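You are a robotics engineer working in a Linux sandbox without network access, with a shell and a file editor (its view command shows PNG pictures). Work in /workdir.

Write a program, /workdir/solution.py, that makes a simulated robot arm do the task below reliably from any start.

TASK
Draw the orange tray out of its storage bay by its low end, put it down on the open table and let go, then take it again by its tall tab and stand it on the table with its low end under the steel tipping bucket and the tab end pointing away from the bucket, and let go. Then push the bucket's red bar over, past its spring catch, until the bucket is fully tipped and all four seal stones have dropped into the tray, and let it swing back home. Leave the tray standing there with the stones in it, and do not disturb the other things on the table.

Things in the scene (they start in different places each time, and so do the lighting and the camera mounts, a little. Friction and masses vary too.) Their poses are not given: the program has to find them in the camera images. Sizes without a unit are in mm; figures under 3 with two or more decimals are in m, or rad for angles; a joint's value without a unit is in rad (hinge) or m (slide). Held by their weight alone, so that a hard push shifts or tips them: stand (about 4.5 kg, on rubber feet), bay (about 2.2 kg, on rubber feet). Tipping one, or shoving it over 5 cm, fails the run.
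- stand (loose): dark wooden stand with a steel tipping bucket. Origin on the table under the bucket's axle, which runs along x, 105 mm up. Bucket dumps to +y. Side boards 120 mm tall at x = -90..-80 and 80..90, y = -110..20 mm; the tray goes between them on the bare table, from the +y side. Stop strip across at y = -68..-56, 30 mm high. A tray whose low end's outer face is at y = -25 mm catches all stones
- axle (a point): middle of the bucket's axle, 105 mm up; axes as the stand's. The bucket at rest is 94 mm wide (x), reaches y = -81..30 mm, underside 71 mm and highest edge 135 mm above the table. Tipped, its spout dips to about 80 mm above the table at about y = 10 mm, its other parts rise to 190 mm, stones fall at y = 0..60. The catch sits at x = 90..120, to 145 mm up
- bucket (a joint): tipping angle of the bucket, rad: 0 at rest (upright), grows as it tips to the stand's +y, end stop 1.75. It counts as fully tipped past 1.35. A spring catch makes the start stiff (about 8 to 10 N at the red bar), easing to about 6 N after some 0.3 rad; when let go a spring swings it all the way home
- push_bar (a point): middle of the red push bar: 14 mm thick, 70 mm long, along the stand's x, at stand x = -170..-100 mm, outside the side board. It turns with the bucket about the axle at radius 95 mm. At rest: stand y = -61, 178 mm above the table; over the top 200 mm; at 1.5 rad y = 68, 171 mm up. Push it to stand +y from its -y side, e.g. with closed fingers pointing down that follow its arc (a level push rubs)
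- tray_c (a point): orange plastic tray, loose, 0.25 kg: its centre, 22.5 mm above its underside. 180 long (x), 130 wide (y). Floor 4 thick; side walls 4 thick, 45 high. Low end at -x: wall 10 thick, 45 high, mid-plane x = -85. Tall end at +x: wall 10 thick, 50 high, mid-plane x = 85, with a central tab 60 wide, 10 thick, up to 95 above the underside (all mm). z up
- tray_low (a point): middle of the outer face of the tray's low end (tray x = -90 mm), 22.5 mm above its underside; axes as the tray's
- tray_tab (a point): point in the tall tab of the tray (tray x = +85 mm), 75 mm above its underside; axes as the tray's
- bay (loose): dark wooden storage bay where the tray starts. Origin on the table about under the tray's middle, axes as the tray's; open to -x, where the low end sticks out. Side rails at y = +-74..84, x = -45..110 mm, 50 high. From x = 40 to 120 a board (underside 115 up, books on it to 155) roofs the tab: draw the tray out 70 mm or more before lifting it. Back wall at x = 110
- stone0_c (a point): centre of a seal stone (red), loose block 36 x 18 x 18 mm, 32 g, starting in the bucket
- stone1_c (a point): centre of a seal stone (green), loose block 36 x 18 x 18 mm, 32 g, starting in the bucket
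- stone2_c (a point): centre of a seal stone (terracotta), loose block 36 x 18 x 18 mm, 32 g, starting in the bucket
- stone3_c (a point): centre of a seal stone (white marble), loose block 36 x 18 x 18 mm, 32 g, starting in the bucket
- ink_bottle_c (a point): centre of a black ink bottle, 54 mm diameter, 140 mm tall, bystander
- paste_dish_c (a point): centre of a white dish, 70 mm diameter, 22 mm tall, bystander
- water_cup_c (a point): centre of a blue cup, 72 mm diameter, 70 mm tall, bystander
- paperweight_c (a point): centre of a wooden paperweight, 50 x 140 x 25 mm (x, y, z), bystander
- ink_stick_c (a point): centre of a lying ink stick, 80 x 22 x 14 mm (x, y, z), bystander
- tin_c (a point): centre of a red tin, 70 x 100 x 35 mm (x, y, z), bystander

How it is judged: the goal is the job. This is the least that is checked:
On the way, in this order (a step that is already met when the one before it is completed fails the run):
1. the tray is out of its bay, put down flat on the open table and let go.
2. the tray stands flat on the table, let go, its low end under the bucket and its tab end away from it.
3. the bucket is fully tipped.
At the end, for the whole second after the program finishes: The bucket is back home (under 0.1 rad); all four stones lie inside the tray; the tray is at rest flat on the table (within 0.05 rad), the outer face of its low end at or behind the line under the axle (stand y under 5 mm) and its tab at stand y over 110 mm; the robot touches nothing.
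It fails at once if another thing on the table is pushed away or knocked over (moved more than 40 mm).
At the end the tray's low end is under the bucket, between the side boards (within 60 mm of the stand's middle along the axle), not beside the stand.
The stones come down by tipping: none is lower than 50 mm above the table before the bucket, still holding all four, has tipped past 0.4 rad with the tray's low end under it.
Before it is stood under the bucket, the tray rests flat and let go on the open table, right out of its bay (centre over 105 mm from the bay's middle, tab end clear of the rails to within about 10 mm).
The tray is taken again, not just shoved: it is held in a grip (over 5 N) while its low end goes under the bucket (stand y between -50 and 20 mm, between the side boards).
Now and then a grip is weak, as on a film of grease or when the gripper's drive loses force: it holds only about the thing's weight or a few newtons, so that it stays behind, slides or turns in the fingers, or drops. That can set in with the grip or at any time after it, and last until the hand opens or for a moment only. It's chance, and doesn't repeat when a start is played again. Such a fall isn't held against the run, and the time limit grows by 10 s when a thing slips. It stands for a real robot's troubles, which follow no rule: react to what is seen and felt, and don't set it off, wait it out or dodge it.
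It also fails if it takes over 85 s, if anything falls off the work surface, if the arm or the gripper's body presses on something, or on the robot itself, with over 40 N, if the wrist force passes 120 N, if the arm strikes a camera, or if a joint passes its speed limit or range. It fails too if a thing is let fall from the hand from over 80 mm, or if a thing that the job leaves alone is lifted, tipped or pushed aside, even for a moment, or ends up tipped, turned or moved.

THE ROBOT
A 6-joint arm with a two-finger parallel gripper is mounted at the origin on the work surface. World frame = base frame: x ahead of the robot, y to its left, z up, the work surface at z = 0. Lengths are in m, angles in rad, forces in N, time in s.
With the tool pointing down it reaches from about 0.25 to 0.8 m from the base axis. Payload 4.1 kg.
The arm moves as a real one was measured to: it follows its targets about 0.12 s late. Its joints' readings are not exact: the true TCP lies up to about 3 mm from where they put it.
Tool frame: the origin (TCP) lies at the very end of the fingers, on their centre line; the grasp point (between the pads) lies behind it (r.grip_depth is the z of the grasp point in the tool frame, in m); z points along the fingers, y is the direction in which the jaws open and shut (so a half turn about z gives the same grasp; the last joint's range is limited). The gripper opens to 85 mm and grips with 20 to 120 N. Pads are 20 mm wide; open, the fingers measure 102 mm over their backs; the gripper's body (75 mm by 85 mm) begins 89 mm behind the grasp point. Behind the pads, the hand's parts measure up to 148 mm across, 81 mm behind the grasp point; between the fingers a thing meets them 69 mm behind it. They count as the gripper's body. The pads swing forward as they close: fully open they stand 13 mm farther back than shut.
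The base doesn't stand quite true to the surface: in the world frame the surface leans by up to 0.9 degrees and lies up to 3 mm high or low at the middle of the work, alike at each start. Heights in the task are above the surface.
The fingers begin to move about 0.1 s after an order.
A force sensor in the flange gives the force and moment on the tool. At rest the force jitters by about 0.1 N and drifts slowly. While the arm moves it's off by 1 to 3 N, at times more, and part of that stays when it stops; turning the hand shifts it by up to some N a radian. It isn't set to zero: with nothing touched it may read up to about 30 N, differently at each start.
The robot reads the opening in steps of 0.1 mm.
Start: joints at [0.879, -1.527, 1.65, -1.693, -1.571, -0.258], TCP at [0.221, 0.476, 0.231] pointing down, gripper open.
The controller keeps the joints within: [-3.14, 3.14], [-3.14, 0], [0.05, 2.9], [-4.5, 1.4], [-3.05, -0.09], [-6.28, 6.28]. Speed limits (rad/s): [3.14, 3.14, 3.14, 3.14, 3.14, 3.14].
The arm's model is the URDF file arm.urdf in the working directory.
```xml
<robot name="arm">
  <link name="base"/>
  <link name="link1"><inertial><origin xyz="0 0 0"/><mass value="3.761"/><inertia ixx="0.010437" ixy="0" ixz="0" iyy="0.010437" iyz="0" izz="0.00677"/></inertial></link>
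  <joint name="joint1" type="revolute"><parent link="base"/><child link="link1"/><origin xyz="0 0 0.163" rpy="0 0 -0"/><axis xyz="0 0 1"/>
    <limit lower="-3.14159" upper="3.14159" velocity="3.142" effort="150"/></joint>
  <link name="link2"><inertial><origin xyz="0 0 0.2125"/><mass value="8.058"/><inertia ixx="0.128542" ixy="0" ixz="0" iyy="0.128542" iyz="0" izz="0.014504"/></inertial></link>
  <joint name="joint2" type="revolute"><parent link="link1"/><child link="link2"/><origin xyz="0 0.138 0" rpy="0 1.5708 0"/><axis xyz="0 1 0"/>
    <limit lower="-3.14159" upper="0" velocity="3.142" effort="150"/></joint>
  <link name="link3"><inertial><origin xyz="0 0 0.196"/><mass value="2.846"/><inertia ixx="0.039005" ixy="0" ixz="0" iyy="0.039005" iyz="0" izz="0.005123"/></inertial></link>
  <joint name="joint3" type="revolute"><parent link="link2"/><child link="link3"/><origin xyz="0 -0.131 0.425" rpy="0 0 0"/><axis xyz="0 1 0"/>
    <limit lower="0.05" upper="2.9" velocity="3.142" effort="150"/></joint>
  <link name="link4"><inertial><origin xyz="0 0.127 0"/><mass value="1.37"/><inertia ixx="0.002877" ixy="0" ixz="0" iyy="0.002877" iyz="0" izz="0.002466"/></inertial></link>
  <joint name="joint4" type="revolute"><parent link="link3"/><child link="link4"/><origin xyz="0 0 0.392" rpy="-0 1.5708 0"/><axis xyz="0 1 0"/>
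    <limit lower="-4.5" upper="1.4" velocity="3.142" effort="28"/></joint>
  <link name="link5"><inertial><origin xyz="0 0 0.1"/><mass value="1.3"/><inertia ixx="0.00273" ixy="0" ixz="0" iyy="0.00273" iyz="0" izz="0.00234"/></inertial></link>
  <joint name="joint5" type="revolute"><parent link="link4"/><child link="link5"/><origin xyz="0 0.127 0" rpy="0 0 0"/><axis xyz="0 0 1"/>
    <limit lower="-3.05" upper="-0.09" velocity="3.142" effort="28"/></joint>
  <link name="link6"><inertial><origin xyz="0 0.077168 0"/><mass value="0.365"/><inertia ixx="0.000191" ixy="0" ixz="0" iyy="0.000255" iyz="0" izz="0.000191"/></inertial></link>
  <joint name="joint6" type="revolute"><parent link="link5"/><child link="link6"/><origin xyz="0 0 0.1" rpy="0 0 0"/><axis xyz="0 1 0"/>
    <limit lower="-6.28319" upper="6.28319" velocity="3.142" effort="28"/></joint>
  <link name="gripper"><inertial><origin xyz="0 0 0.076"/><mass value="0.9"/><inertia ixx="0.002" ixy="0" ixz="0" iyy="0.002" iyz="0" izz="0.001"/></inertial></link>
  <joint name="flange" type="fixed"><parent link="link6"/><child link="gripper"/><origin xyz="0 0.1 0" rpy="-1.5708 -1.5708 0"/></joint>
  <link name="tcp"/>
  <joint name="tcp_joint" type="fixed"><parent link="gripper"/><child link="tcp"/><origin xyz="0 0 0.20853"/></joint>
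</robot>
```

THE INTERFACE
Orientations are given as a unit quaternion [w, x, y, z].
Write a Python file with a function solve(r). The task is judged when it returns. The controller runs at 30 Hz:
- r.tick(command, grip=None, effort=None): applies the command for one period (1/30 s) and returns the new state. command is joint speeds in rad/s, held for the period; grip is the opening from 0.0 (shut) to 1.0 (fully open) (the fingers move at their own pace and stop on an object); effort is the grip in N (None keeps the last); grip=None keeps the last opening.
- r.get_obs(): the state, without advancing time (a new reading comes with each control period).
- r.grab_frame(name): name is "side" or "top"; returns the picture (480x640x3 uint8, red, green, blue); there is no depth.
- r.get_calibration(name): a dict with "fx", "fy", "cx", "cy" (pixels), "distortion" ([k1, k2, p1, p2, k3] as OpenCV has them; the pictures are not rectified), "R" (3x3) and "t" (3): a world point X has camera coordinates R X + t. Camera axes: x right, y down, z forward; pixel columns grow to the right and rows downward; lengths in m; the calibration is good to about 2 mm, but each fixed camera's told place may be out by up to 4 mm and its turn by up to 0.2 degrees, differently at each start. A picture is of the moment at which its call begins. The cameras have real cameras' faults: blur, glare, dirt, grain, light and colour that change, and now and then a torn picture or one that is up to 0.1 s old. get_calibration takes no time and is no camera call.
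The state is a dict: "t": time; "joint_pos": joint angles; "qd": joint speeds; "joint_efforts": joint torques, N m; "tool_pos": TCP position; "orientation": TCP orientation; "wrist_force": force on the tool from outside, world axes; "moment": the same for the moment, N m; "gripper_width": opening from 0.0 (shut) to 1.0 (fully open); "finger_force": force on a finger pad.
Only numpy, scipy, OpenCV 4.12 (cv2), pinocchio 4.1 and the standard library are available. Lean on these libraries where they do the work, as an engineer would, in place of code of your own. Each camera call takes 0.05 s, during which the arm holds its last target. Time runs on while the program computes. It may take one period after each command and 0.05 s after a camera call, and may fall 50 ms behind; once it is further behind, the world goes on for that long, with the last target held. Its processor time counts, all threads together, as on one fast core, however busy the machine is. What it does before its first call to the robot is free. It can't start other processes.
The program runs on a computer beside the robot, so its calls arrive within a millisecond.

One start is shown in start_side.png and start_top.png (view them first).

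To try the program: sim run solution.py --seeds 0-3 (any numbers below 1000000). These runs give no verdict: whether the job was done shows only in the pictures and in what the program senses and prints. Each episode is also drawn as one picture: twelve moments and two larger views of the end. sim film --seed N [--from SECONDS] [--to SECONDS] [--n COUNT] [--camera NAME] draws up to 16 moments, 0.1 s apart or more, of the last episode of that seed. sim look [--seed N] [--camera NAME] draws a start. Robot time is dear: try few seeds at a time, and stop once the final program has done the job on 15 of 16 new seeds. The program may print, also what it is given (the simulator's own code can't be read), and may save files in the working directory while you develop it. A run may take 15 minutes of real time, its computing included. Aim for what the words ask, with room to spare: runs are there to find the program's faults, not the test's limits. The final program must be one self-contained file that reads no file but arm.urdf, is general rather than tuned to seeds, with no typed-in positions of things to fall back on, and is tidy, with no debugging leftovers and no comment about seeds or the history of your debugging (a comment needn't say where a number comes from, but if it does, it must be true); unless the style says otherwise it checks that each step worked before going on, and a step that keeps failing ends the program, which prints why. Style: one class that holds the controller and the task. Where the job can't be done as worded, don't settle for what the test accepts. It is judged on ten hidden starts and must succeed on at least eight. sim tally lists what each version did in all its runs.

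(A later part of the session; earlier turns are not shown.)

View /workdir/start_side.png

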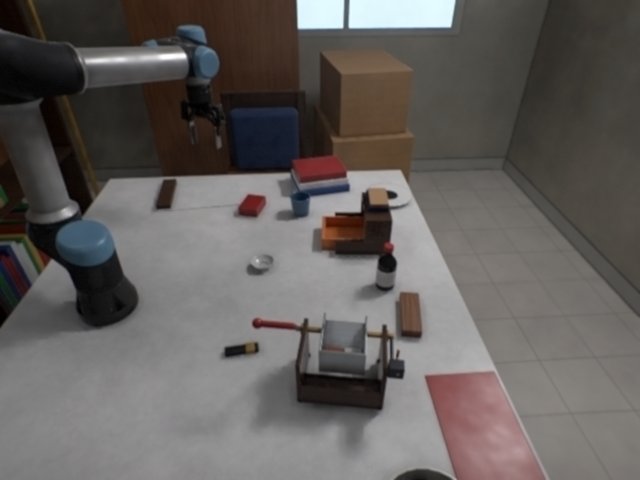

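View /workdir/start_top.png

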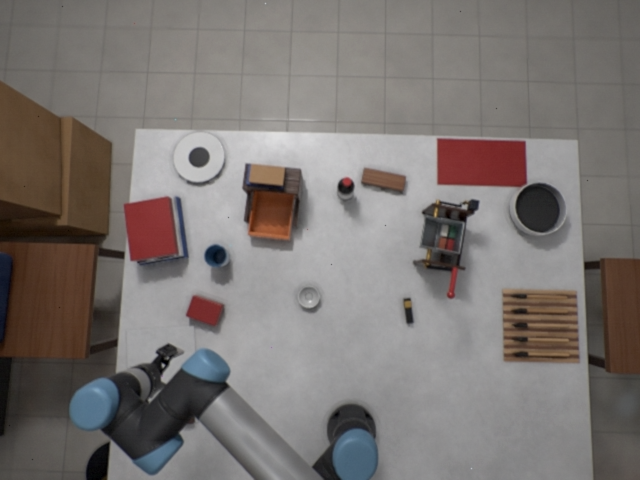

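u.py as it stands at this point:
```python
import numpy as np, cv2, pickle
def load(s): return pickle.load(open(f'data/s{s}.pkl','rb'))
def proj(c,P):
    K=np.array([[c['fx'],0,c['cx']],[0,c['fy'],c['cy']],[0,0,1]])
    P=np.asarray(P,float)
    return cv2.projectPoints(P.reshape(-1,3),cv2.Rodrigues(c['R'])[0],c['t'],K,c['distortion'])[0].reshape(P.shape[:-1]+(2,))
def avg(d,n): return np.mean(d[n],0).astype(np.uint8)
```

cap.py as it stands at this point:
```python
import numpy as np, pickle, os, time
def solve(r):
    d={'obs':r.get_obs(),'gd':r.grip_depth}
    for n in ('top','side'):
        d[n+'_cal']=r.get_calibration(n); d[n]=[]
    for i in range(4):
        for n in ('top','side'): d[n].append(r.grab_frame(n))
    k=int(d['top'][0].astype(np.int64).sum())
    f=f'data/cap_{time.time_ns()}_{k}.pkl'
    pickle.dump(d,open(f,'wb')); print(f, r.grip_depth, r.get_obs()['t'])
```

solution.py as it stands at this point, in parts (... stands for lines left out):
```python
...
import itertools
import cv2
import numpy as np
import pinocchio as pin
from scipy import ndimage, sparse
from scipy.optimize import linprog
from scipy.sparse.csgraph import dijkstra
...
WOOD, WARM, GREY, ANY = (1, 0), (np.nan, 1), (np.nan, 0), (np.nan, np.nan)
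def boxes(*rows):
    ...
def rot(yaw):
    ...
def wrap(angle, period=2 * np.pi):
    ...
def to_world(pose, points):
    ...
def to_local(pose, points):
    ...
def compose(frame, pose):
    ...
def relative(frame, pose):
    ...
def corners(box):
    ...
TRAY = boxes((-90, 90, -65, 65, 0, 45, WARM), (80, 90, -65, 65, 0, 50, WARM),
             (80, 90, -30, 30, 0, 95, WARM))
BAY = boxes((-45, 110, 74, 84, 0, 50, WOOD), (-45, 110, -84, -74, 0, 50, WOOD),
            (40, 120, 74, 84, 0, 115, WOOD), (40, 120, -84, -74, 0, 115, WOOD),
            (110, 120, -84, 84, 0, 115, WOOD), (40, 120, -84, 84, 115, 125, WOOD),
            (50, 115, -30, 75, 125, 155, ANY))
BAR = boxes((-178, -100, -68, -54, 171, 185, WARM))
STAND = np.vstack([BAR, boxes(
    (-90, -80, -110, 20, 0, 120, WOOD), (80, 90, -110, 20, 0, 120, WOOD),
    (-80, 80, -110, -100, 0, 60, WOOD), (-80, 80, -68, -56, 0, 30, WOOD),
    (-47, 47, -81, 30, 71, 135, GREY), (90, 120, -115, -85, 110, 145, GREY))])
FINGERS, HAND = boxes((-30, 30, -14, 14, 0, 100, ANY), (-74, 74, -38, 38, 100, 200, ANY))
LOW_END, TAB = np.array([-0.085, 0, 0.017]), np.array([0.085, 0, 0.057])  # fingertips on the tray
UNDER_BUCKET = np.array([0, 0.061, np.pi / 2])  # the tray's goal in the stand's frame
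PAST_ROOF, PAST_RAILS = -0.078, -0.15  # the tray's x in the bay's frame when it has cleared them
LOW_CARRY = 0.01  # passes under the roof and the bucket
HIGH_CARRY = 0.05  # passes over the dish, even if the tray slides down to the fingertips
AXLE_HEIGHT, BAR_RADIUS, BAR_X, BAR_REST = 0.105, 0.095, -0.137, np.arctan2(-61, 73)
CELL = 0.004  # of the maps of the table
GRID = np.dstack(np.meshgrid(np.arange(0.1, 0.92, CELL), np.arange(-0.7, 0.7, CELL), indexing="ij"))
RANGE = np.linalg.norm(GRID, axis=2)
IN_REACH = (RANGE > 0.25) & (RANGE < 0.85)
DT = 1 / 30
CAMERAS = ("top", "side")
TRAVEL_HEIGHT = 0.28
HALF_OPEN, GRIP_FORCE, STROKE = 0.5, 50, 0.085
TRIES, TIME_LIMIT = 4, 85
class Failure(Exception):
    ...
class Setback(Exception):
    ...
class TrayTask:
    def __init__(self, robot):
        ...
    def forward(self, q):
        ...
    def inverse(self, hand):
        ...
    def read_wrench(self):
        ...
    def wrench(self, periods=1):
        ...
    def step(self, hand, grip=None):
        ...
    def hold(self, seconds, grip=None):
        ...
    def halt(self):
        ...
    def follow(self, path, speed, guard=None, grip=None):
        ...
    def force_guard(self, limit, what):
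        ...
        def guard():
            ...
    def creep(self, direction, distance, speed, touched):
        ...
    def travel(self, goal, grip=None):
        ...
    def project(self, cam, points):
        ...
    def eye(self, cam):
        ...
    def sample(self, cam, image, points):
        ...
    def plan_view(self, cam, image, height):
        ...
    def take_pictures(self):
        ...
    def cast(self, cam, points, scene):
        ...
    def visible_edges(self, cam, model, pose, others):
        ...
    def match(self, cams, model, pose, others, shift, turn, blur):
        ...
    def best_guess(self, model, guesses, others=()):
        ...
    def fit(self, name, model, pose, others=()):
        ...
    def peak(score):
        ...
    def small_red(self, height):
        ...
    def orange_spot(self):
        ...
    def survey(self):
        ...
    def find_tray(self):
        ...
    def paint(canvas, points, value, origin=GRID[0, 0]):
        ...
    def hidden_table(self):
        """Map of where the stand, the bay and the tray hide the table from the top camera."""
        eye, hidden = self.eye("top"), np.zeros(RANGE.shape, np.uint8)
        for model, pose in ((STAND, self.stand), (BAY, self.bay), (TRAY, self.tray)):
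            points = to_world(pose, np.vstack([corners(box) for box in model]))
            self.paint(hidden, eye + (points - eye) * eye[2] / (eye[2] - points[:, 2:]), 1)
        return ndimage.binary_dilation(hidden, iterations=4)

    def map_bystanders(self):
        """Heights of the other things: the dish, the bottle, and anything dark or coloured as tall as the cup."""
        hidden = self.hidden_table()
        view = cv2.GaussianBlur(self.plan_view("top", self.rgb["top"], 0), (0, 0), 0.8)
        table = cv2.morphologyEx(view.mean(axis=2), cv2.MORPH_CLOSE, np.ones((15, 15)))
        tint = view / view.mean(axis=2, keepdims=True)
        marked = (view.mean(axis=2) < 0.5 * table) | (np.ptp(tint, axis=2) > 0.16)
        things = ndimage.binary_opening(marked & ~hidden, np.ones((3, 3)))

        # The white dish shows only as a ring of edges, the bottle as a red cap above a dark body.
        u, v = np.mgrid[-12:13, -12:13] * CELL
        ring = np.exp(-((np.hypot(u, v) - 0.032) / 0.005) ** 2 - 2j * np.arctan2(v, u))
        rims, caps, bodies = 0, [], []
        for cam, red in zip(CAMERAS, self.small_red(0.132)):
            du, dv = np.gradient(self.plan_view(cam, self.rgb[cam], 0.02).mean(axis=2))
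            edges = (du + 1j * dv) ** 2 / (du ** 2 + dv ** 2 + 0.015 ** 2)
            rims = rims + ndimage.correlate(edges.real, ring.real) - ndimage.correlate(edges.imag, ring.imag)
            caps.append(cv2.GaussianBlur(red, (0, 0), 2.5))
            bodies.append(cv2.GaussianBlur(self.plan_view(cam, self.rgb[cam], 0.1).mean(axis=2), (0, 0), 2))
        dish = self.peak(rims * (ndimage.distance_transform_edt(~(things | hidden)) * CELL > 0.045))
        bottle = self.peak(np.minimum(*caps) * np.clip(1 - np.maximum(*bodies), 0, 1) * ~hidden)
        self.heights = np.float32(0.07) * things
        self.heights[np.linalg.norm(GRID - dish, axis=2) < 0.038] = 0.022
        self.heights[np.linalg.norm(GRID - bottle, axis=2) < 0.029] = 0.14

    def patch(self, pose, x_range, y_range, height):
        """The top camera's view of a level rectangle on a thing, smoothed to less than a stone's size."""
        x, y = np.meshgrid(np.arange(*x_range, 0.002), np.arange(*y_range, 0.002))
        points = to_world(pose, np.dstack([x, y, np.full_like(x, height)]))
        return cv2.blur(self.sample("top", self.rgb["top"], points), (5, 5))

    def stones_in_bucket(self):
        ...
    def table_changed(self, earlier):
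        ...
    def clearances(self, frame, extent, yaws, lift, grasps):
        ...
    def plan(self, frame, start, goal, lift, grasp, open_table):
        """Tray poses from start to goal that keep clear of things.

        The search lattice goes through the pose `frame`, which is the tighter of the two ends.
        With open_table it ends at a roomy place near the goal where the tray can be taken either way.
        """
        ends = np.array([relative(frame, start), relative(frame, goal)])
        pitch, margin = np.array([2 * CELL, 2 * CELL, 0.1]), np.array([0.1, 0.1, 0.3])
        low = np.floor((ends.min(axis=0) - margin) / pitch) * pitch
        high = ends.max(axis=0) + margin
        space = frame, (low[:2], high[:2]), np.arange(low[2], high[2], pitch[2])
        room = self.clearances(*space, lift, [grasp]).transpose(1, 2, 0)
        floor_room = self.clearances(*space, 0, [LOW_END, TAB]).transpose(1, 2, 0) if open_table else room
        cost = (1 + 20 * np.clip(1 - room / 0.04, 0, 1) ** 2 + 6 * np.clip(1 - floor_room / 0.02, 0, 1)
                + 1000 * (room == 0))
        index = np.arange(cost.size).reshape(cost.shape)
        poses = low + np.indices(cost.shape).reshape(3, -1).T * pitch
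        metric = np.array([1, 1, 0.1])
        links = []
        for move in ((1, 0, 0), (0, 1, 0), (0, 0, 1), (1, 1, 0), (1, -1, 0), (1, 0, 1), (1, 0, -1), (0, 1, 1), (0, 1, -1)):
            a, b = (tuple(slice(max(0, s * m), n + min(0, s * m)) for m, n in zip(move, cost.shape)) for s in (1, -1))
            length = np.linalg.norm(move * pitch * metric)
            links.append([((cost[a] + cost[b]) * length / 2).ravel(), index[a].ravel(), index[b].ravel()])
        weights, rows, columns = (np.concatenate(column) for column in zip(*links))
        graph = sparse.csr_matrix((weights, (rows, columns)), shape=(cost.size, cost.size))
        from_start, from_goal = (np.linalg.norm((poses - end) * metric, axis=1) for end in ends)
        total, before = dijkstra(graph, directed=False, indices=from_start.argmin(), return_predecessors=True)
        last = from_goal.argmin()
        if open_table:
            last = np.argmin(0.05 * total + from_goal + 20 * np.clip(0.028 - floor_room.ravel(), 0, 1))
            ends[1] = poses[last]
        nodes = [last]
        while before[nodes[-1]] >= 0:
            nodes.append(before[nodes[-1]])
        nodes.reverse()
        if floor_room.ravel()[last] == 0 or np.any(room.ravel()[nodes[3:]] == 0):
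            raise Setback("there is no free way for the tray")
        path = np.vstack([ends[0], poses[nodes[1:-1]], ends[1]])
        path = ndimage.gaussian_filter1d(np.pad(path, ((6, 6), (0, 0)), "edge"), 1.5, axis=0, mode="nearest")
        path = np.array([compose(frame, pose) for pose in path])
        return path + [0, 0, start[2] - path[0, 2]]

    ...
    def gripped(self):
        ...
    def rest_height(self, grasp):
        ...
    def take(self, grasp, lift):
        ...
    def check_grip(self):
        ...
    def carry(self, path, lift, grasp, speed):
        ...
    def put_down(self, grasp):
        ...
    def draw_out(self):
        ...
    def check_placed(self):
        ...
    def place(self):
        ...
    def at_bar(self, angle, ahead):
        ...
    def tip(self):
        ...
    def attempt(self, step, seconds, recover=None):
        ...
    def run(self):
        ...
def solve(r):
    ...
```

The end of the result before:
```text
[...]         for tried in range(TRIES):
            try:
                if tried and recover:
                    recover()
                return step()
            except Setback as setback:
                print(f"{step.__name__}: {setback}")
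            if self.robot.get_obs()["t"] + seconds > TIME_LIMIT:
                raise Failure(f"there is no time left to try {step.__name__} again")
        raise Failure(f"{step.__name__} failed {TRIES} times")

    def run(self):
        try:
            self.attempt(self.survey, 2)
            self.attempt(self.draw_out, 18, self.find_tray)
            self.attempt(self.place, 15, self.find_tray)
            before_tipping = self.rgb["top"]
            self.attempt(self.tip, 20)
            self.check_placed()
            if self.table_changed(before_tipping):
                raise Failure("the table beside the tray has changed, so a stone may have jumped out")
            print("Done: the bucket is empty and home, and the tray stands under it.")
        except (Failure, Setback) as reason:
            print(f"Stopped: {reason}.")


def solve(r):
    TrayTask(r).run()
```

```bash
cd /workdir; python - <<'E'
s=open('solution.py').read()
a="        for move in ((1, 0, 0), (0, 1, 0), (0, 0, 1), (1, 1, 0), (1, -1, 0), (1, 0, 1), (1, 0, -1), (0, 1, 1), (0, 1, -1)):\n"
assert a in s
s=s.replace(a,"""        for move in ((1, 0, 0), (0, 1, 0), (0, 0, 1), (1, 1, 0), (1, -1, 0),
                     (1, 0, 1), (1, 0, -1), (0, 1, 1), (0, 1, -1)):
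""")
open('solution.py','w').write(s)
E
cat > st.py <<'E'
from u import load
from solution import *
class R:
    def __init__(s,d): s.d=d;s.i=0
    def get_calibration(s,n): return s.d[n+'_cal']
    def get_obs(s): return s.d['obs']
    def grab_frame(s,n): s.i+=1; return s.d[n][(s.i//2)%len(s.d[n])]
class T(TrayTask):
    def take(s,*a): pass
    def put_down(s,g): pass
    def find_tray(s): pass
    def carry(s,path,l,g,sp):
        s.tray=np.array(path[-1])
        B=GRID[s.heights>.1]
        for p in path:
            q=to_local(p,np.c_[B,0*B[:,0]]);s.m=min(s.m,np.linalg.norm(np.maximum(abs(q[:,:2])-[.09,.065],0),axis=1).min())
bad=0;M=[]
for s in range(20):
    v=T(R(load(s)));v.survey();t0=v.tray.copy()
    for st in ((.642,-.175,-.19),(.642,-.175,.19),(.57,-.175,.19)):
        v.stand=np.array(st);v.tray=t0.copy();v.m=1
        try: v.draw_out();v.place();M.append(v.m)
        except Setback as e: bad+=1;print(s,st,e)
print(bad,np.sort(M)[:6])
E
OMP_NUM_THREADS=1 python st.py
```

```text
8 (0.642, -0.175, -0.19) there is no free way for the tray
16 (0.642, -0.175, -0.19) there is no free way for the tray
2 [0.00285008 0.00518142 0.00552913 0.00571334 0.00716828 0.00793394]
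```

```bash
cd /workdir; cat > st2.py <<'E'
exec(open('st.py').read().split('bad=0')[0])
ims=[]
for s in range(20):
    v=T(R(load(s)));v.survey();real=v.stand.copy()
    v.stand=np.array((.642,-.175,-.19));v.m=1;P=[];c=v.carry
    v.carry=lambda p,*a:(P.append(np.array(p)),c(p,*a))
    ok=True
    try: v.draw_out();m1=v.m;v.place()
    except Setback: ok=False
    if ok and v.m>.006: continue
    print(s,ok,m1,v.m)
    im=(np.clip(v.plan_view('top',v.rgb['top'],0)[...,::-1]*.8,0,1)*255).astype(np.uint8);im=cv2.resize(im,None,fx=3,fy=3)
    H=cv2.resize(v.heights,None,fx=3,fy=3,interpolation=0)
    for h,col in ((.022,(255,0,0)),(.07,(0,255,255)),(.14,(255,0,255))): cv2.drawContours(im,cv2.findContours((abs(H-h)<.001).astype(np.uint8),1,1)[0],-1,col,1)
    def box(p,b,col): cv2.polylines(im,[cv2.convexHull(((to_world(p,corners(b))[:,:2]-GRID[0,0])/CELL*3+1)[:,::-1].astype(np.int32))],True,col)
    for b in STAND: box(v.stand,b,(255,128,0))
    for Q,col in zip(P[2:],((0,160,0),(0,0,255))):
        for p in list(Q[::5])+[Q[-1]]: box(p,TRAY[0],col)
    box(compose(v.stand,UNDER_BUCKET),TRAY[0],(0,0,0))
    ims.append(im[::-1,::-1][40:460,250:780])
while len(ims)%3: ims.append(0*ims[0])
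cv2.imwrite('z.png',np.vstack([np.hstack(ims[i:i+3]) for i in range(0,len(ims),3)]))
E
OMP_NUM_THREADS=1 python st2.py
```

View /workdir/z.png

```text
4 True 0.032332740172980726 0.002850079221101837
8 False 0.033680100333393984 0.033680100333393984
11 True 0.03236399803744001 0.005713340425426235
14 True 0.033041864871335994 0.0051814225885801896
16 False 0.028112168953765566 0.028112168953765566
19 True 0.029552901833362382 0.005529128894328349
```

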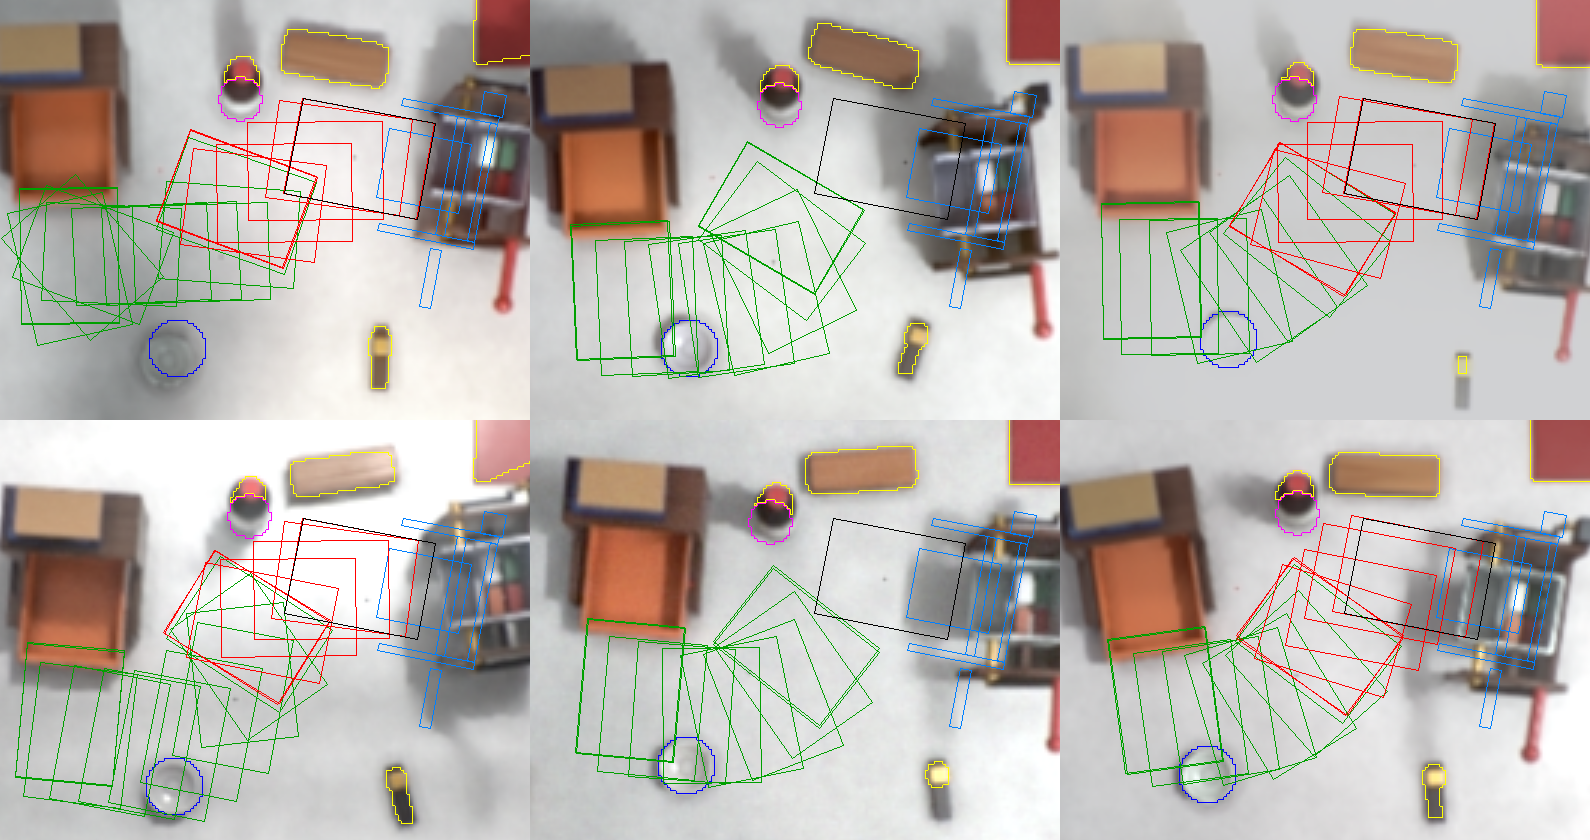

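```bash
cd /workdir; python - <<'E'
s=open('solution.py').read()
def rep(a,b):
    global s
    assert s.count(a)==1,a
    s=s.replace(a,b)
rep("np.array([0.1, 0.1, 0.3])","np.array([0.1, 0.1, 0.6])")
rep("""        cost = (1 + 20 * np.clip(1 - room / 0.04, 0, 1) ** 2 + 6 * np.clip(1 - floor_room / 0.02, 0, 1)
                + 1000 * (room == 0))
""","""        cost = 1 + 20 * np.clip(1 - room / 0.04, 0, 1) ** 2 + 400 * np.clip(1 - room / 0.016, 0, 1) ** 2
        cost += 5000 * (room == 0) + 6 * np.clip(1 - floor_room / 0.02, 0, 1)  # rather round low things than over
""")
open('solution.py','w').write(s)
E
cat >> st.py <<'E'
def sdf(p,pts): q=to_local(p,pts);return np.linalg.norm(np.maximum(abs(q[:,:2])-[.09,.065],0),axis=1).min()
import time
for s in range(20):
    v=T(R(load(s)));v.survey();v.m=1;P=[];c=v.carry;v.carry=lambda p,*a:(P.append(np.array(p)),c(p,*a));t=time.process_time()
    v.draw_out();v.place()
    y=np.linspace(-.11,.02,30);S=to_world(v.stand,np.vstack([np.c_[0*y+x,y,0*y] for x in (-.08,.08,-.09,.09)]))
    x=np.linspace(-.045,.11,30);B=to_world(v.bay,np.vstack([np.c_[x,0*x+y,0*x] for y in (-.084,-.074,.074,.084)]))
    print(s,'%.1fs bottle %.0f boards %.0f rails %.0f'%(time.process_time()-t,v.m*1e3,1e3*min(sdf(p,S) for p in P[3]),1e3*min(sdf(p,B) for Q in P[2:] for p in Q)),relative(v.stand,P[2][-1]).round(2))
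E
OMP_NUM_THREADS=1 python st.py
```

```text
0 [0.00732732 0.0084233  0.00897019 0.0095341  0.01095932 0.01119109]
0 0.5s bottle 30 boards 15 rails 17 [-0.04  0.22  1.75]
1 0.6s bottle 76 boards 15 rails 17 [-0.04  0.22  1.54]
2 0.5s bottle 28 boards 15 rails 17 [-0.01  0.22  1.72]
3 0.6s bottle 67 boards 15 rails 17 [0.   0.23 1.57]
4 0.5s bottle 28 boards 14 rails 17 [-0.06  0.22  1.67]
5 0.6s bottle 26 boards 13 rails 17 [-0.04  0.22  2.11]
6 0.6s bottle 34 boards 15 rails 17 [-0.    0.22  1.62]
7 0.5s bottle 28 boards 13 rails 17 [-0.03  0.23  1.77]
8 0.6s bottle 59 boards 15 rails 17 [-0.01  0.22  1.64]
9 0.6s bottle 37 boards 15 rails 17 [0.   0.22 1.6 ]
10 0.6s bottle 28 boards 15 rails 17 [-0.05  0.23  1.76]
11 0.5s bottle 31 boards 15 rails 17 [-0.01  0.23  1.69]
12 0.6s bottle 27 boards 15 rails 17 [-0.01  0.22  1.58]
13 0.6s bottle 33 boards 13 rails 17 [-0.06  0.18  0.99]
14 0.6s bottle 50 boards 15 rails 17 [-0.01  0.22  1.58]
15 0.5s bottle 33 boards 13 rails 17 [-0.07  0.18  1.02]
16 0.6s bottle 28 boards 15 rails 17 [-0.02  0.22  1.57]
17 0.6s bottle 29 boards 15 rails 17 [-0.02  0.22  1.61]
18 0.5s bottle 30 boards 15 rails 17 [-0.01  0.22  1.59]
19 0.5s bottle 24 boards 15 rails 17 [-0.06  0.19  0.99]
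```

```bash
cd /workdir; sim run solution.py --seeds 100-107 | tee f1.txt
```

```text
seed 100: ran (52.71 s, 1.91 s of it while the program computed)
  peaks (forces smoothed over 0.04 s; joint_speed as a share of its limit): {'wrist_N': 9.56, 'joint_speed': 0.45}
  printed:
    Done: the bucket is empty and home, and the tray stands under it.
seed 101: ran (51.81 s, 1.94 s of it while the program computed)
  peaks (forces smoothed over 0.04 s; joint_speed as a share of its limit): {'wrist_N': 9.62, 'joint_speed': 0.48}
  printed:
    Done: the bucket is empty and home, and the tray stands under it.
seed 102: ran (49.43 s, 1.76 s of it while the program computed)
  peaks (forces smoothed over 0.04 s; joint_speed as a share of its limit): {'wrist_N': 20.73, 'joint_speed': 0.49}
  printed:
    Done: the bucket is empty and home, and the tray stands under it.
seed 103: ran (5.6 s, 3.1 s of it while the program computed)
  peaks (forces smoothed over 0.04 s; joint_speed as a share of its limit): {'wrist_N': 0.04, 'joint_speed': 0.0}
  printed:
    draw_out: there is no free way for the tray
    draw_out: there is no free way for the tray
    draw_out: there is no free way for the tray
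    draw_out: there is no free way for the tray
    Stopped: draw_out failed 4 times.
seed 104: ran (50.46 s, 1.86 s of it while the program computed)
  peaks (forces smoothed over 0.04 s; joint_speed as a share of its limit): {'wrist_N': 9.49, 'joint_speed': 0.61}
  printed:
    Done: the bucket is empty and home, and the tray stands under it.
seed 105: ran (48.83 s, 2.0 s of it while the program computed)
  peaks (forces smoothed over 0.04 s; joint_speed as a share of its limit): {'wrist_N': 24.2, 'joint_speed': 0.48}
  printed:
    Done: the bucket is empty and home, and the tray stands under it.
seed 106: ran (52.08 s, 1.85 s of it while the program computed)
  peaks (forces smoothed over 0.04 s; joint_speed as a share of its limit): {'wrist_N': 9.18, 'joint_speed': 0.46}
  printed:
    Done: the bucket is empty and home, and the tray stands under it.
seed 107: ran (50.8 s, 1.83 s of it while the program computed)
  peaks (forces smoothed over 0.04 s; joint_speed as a share of its limit): {'wrist_N': 9.29, 'joint_speed': 0.49}
  printed:
    Done: the bucket is empty and home, and the tray stands under it.
seed 100 drawn, picture: /workdir/pics/film_44_100.png
seed 101 drawn, picture: /workdir/pics/film_44_101.png
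seed 102 drawn, picture: /workdir/pics/film_44_102.png
seed 104 drawn, picture: /workdir/pics/film_44_104.png
seed 105 drawn, picture: /workdir/pics/film_44_105.png
seed 106 drawn, picture: /workdir/pics/film_44_106.png
seed 107 drawn, picture: /workdir/pics/film_44_107.png
8 run
```

```bash
cd /workdir; f=$(sim run cap.py --seeds 103 | grep -o 'data/cap.*pkl'); mv $f data/s103.pkl; cat > one.py <<'E'
exec(open('st.py').read().split('bad=0')[0])
v=T(R(load(103)));v.survey();print(v.stand,v.bay,v.tray)
raw=(np.clip(v.plan_view('top',v.rgb['top'],0)[...,::-1]*.8,0,1)*255).astype(np.uint8);im=cv2.resize(raw,None,fx=3,fy=3)
H=cv2.resize(v.heights,None,fx=3,fy=3,interpolation=0)
for h,col in ((.022,(255,0,0)),(.07,(0,255,255)),(.14,(255,0,255))): cv2.drawContours(im,cv2.findContours((abs(H-h)<.001).astype(np.uint8),1,1)[0],-1,col,1)
d=load(103)
cv2.imwrite('z.png',np.vstack([np.pad(im[::-1,::-1],((0,0),(0,1280-im.shape[1]),(0,0))),np.hstack([d['top'][0],d['side'][0]])[...,::-1]]))
E
python one.py; sim film --seed 102 --from 8 --to 19 --n 12 --camera side; sim film --seed 105 --from 8 --to 19 --n 12 --camera side
```

View /workdir/z.png

```text
[ 0.59054894 -0.23317025  0.12068494] [0.62499767 0.22171849 0.05790851] [0.62636489 0.22144662 0.06164859]
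picture: /workdir/pics/part_1_102.png
picture: /workdir/pics/part_2_105.png
```

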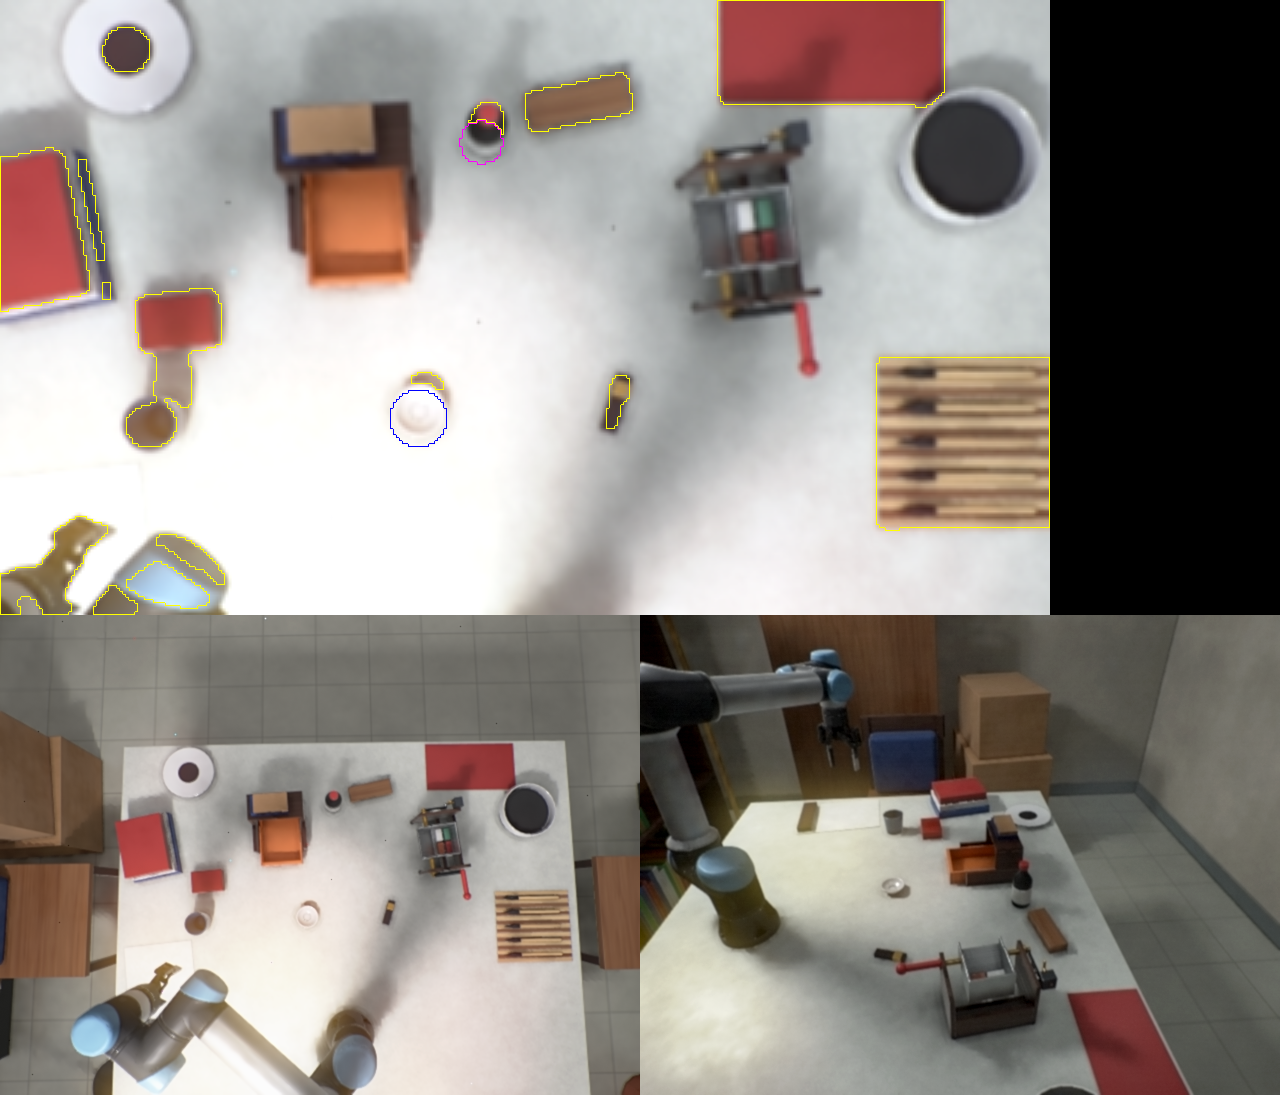

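View /workdir/pics/part_2_105.png

```bash
cd /workdir; python - <<'E'
s=open('solution.py').read()
i=s.index("    def map_bystanders(self):");j=s.index("    def patch(")
s=s[:i]+'''    def rims(self, radius, height):
        """Map of how well both cameras' edges agree with a level ring centred on each cell."""
        u, v = np.mgrid[-12:13, -12:13] * CELL
        ring = np.exp(-((np.hypot(u, v) - radius) / 0.005) ** 2 - 2j * np.arctan2(v, u))
        score = 0
        for cam in CAMERAS:
            du, dv = np.gradient(self.plan_view(cam, self.rgb[cam], height).mean(axis=2))
            edges = (du + 1j * dv) ** 2 / (du ** 2 + dv ** 2 + 0.015 ** 2)
            score = score + ndimage.correlate(edges.real, ring.real) - ndimage.correlate(edges.imag, ring.imag)
        return score

    def map_bystanders(self):
        """Map the heights of the other things: cup, dish and bottle by their shapes, the rest by colour."""
        hidden = self.hidden_table()
        view = cv2.GaussianBlur(self.plan_view("top", self.rgb["top"], 0), (0, 0), 0.8)
        brightness = view.mean(axis=2)
        shade = brightness / cv2.morphologyEx(brightness, cv2.MORPH_CLOSE, np.ones((15, 15)))
        tint = np.ptp(view, axis=2) / brightness
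        faint, plain = (ndimage.binary_opening(((shade < dark) | (tint > colour)) & ~hidden, np.ones((3, 3)))
                        for dark, colour in ((0.5, 0.16), (0.35, 0.4)))

        def shadiness(height):
            views = [self.plan_view(cam, self.rgb[cam], height).mean(axis=2) for cam in CAMERAS]
            return np.clip(1 - cv2.GaussianBlur(np.maximum(*views), (0, 0), 2), 0, 1) * ~hidden

        caps = np.minimum(*(cv2.GaussianBlur(red, (0, 0), 2.5) for red in self.small_red(0.132)))
        bottle = np.linalg.norm(GRID - self.peak(caps * shadiness(0.1)), axis=2) < 0.029
        cup = np.linalg.norm(GRID - self.peak(self.rims(0.034, 0.07) * shadiness(0.06) ** 0.3), axis=2) < 0.04
        apart = ndimage.distance_transform_edt(~(plain | hidden | bottle | cup)) * CELL > 0.045
        dish = np.linalg.norm(GRID - self.peak(self.rims(0.032, 0.02) * apart), axis=2) < 0.038
        # A faint mark may be only a shadow: it counts as flat, to be kept off if that is easy.
        self.heights = np.select([bottle, cup, dish, plain, faint], [0.14, 0.07, 0.022, 0.045, 0.001], 0.0)

'''+s[j:]
open('solution.py','w').write(s)
E
for s in 20 21 22 23 24 25 26 27; do python - <<E
import pickle
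d=pickle.load(open('data/r$s.pkl','rb'))
pickle.dump({'obs':dict(d['log'][0]),**{n+'_cal':d['cal'][n] for n in d['cal']},**{n:[f for m,f in d['frames'][:6] if m==n] for n in d['cal']}},open('data/s$s.pkl','wb'))
E
done
cat > tp.py <<'E'
exec(open('st.py').read().split('bad=0')[0])
import sys
ims=[]
for s in [int(a) for a in sys.argv[1:]]:
    v=T(R(load(s)));v.survey();v.m=1;P=[];c=v.carry;v.carry=lambda p,*a:(P.append(np.array(p)),c(p,*a))
    try: v.draw_out();v.place()
    except Setback as e: print(s,e)
    im=cv2.resize((np.clip(v.plan_view('top',v.rgb['top'],0)[...,::-1]*.8,0,1)*255).astype(np.uint8),None,fx=1.6,fy=1.6)
    H=cv2.resize(v.heights,None,fx=1.6,fy=1.6,interpolation=0)
    for h,col in ((.001,(255,255,0)),(.022,(255,0,0)),(.045,(0,255,255)),(.07,(0,0,255)),(.14,(255,0,255))): cv2.drawContours(im,cv2.findContours((abs(H-h)<.0005).astype(np.uint8),1,1)[0],-1,col,1)
    for Q,col in zip(P[2:],((0,160,0),(0,0,160))):
        for p in list(Q[::14])+[Q[-1]]: cv2.polylines(im,[cv2.convexHull(((to_world(p,corners(TRAY[0]))[:,:2]-GRID[0,0])/CELL*1.6)[:,::-1].astype(np.int32))],True,col)
    im=im[::-1,::-1][20:270,50:410].copy();cv2.putText(im,str(s),(5,20),0,.6,(255,0,0),2);ims.append(im)
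while len(ims)%5: ims.append(0*ims[0])
cv2.imwrite('z.png',np.vstack([np.hstack(ims[i:i+5]) for i in range(0,len(ims),5)]))
E
OMP_NUM_THREADS=1 python tp.py $(seq 0 27) 103
```

View /workdir/z.png

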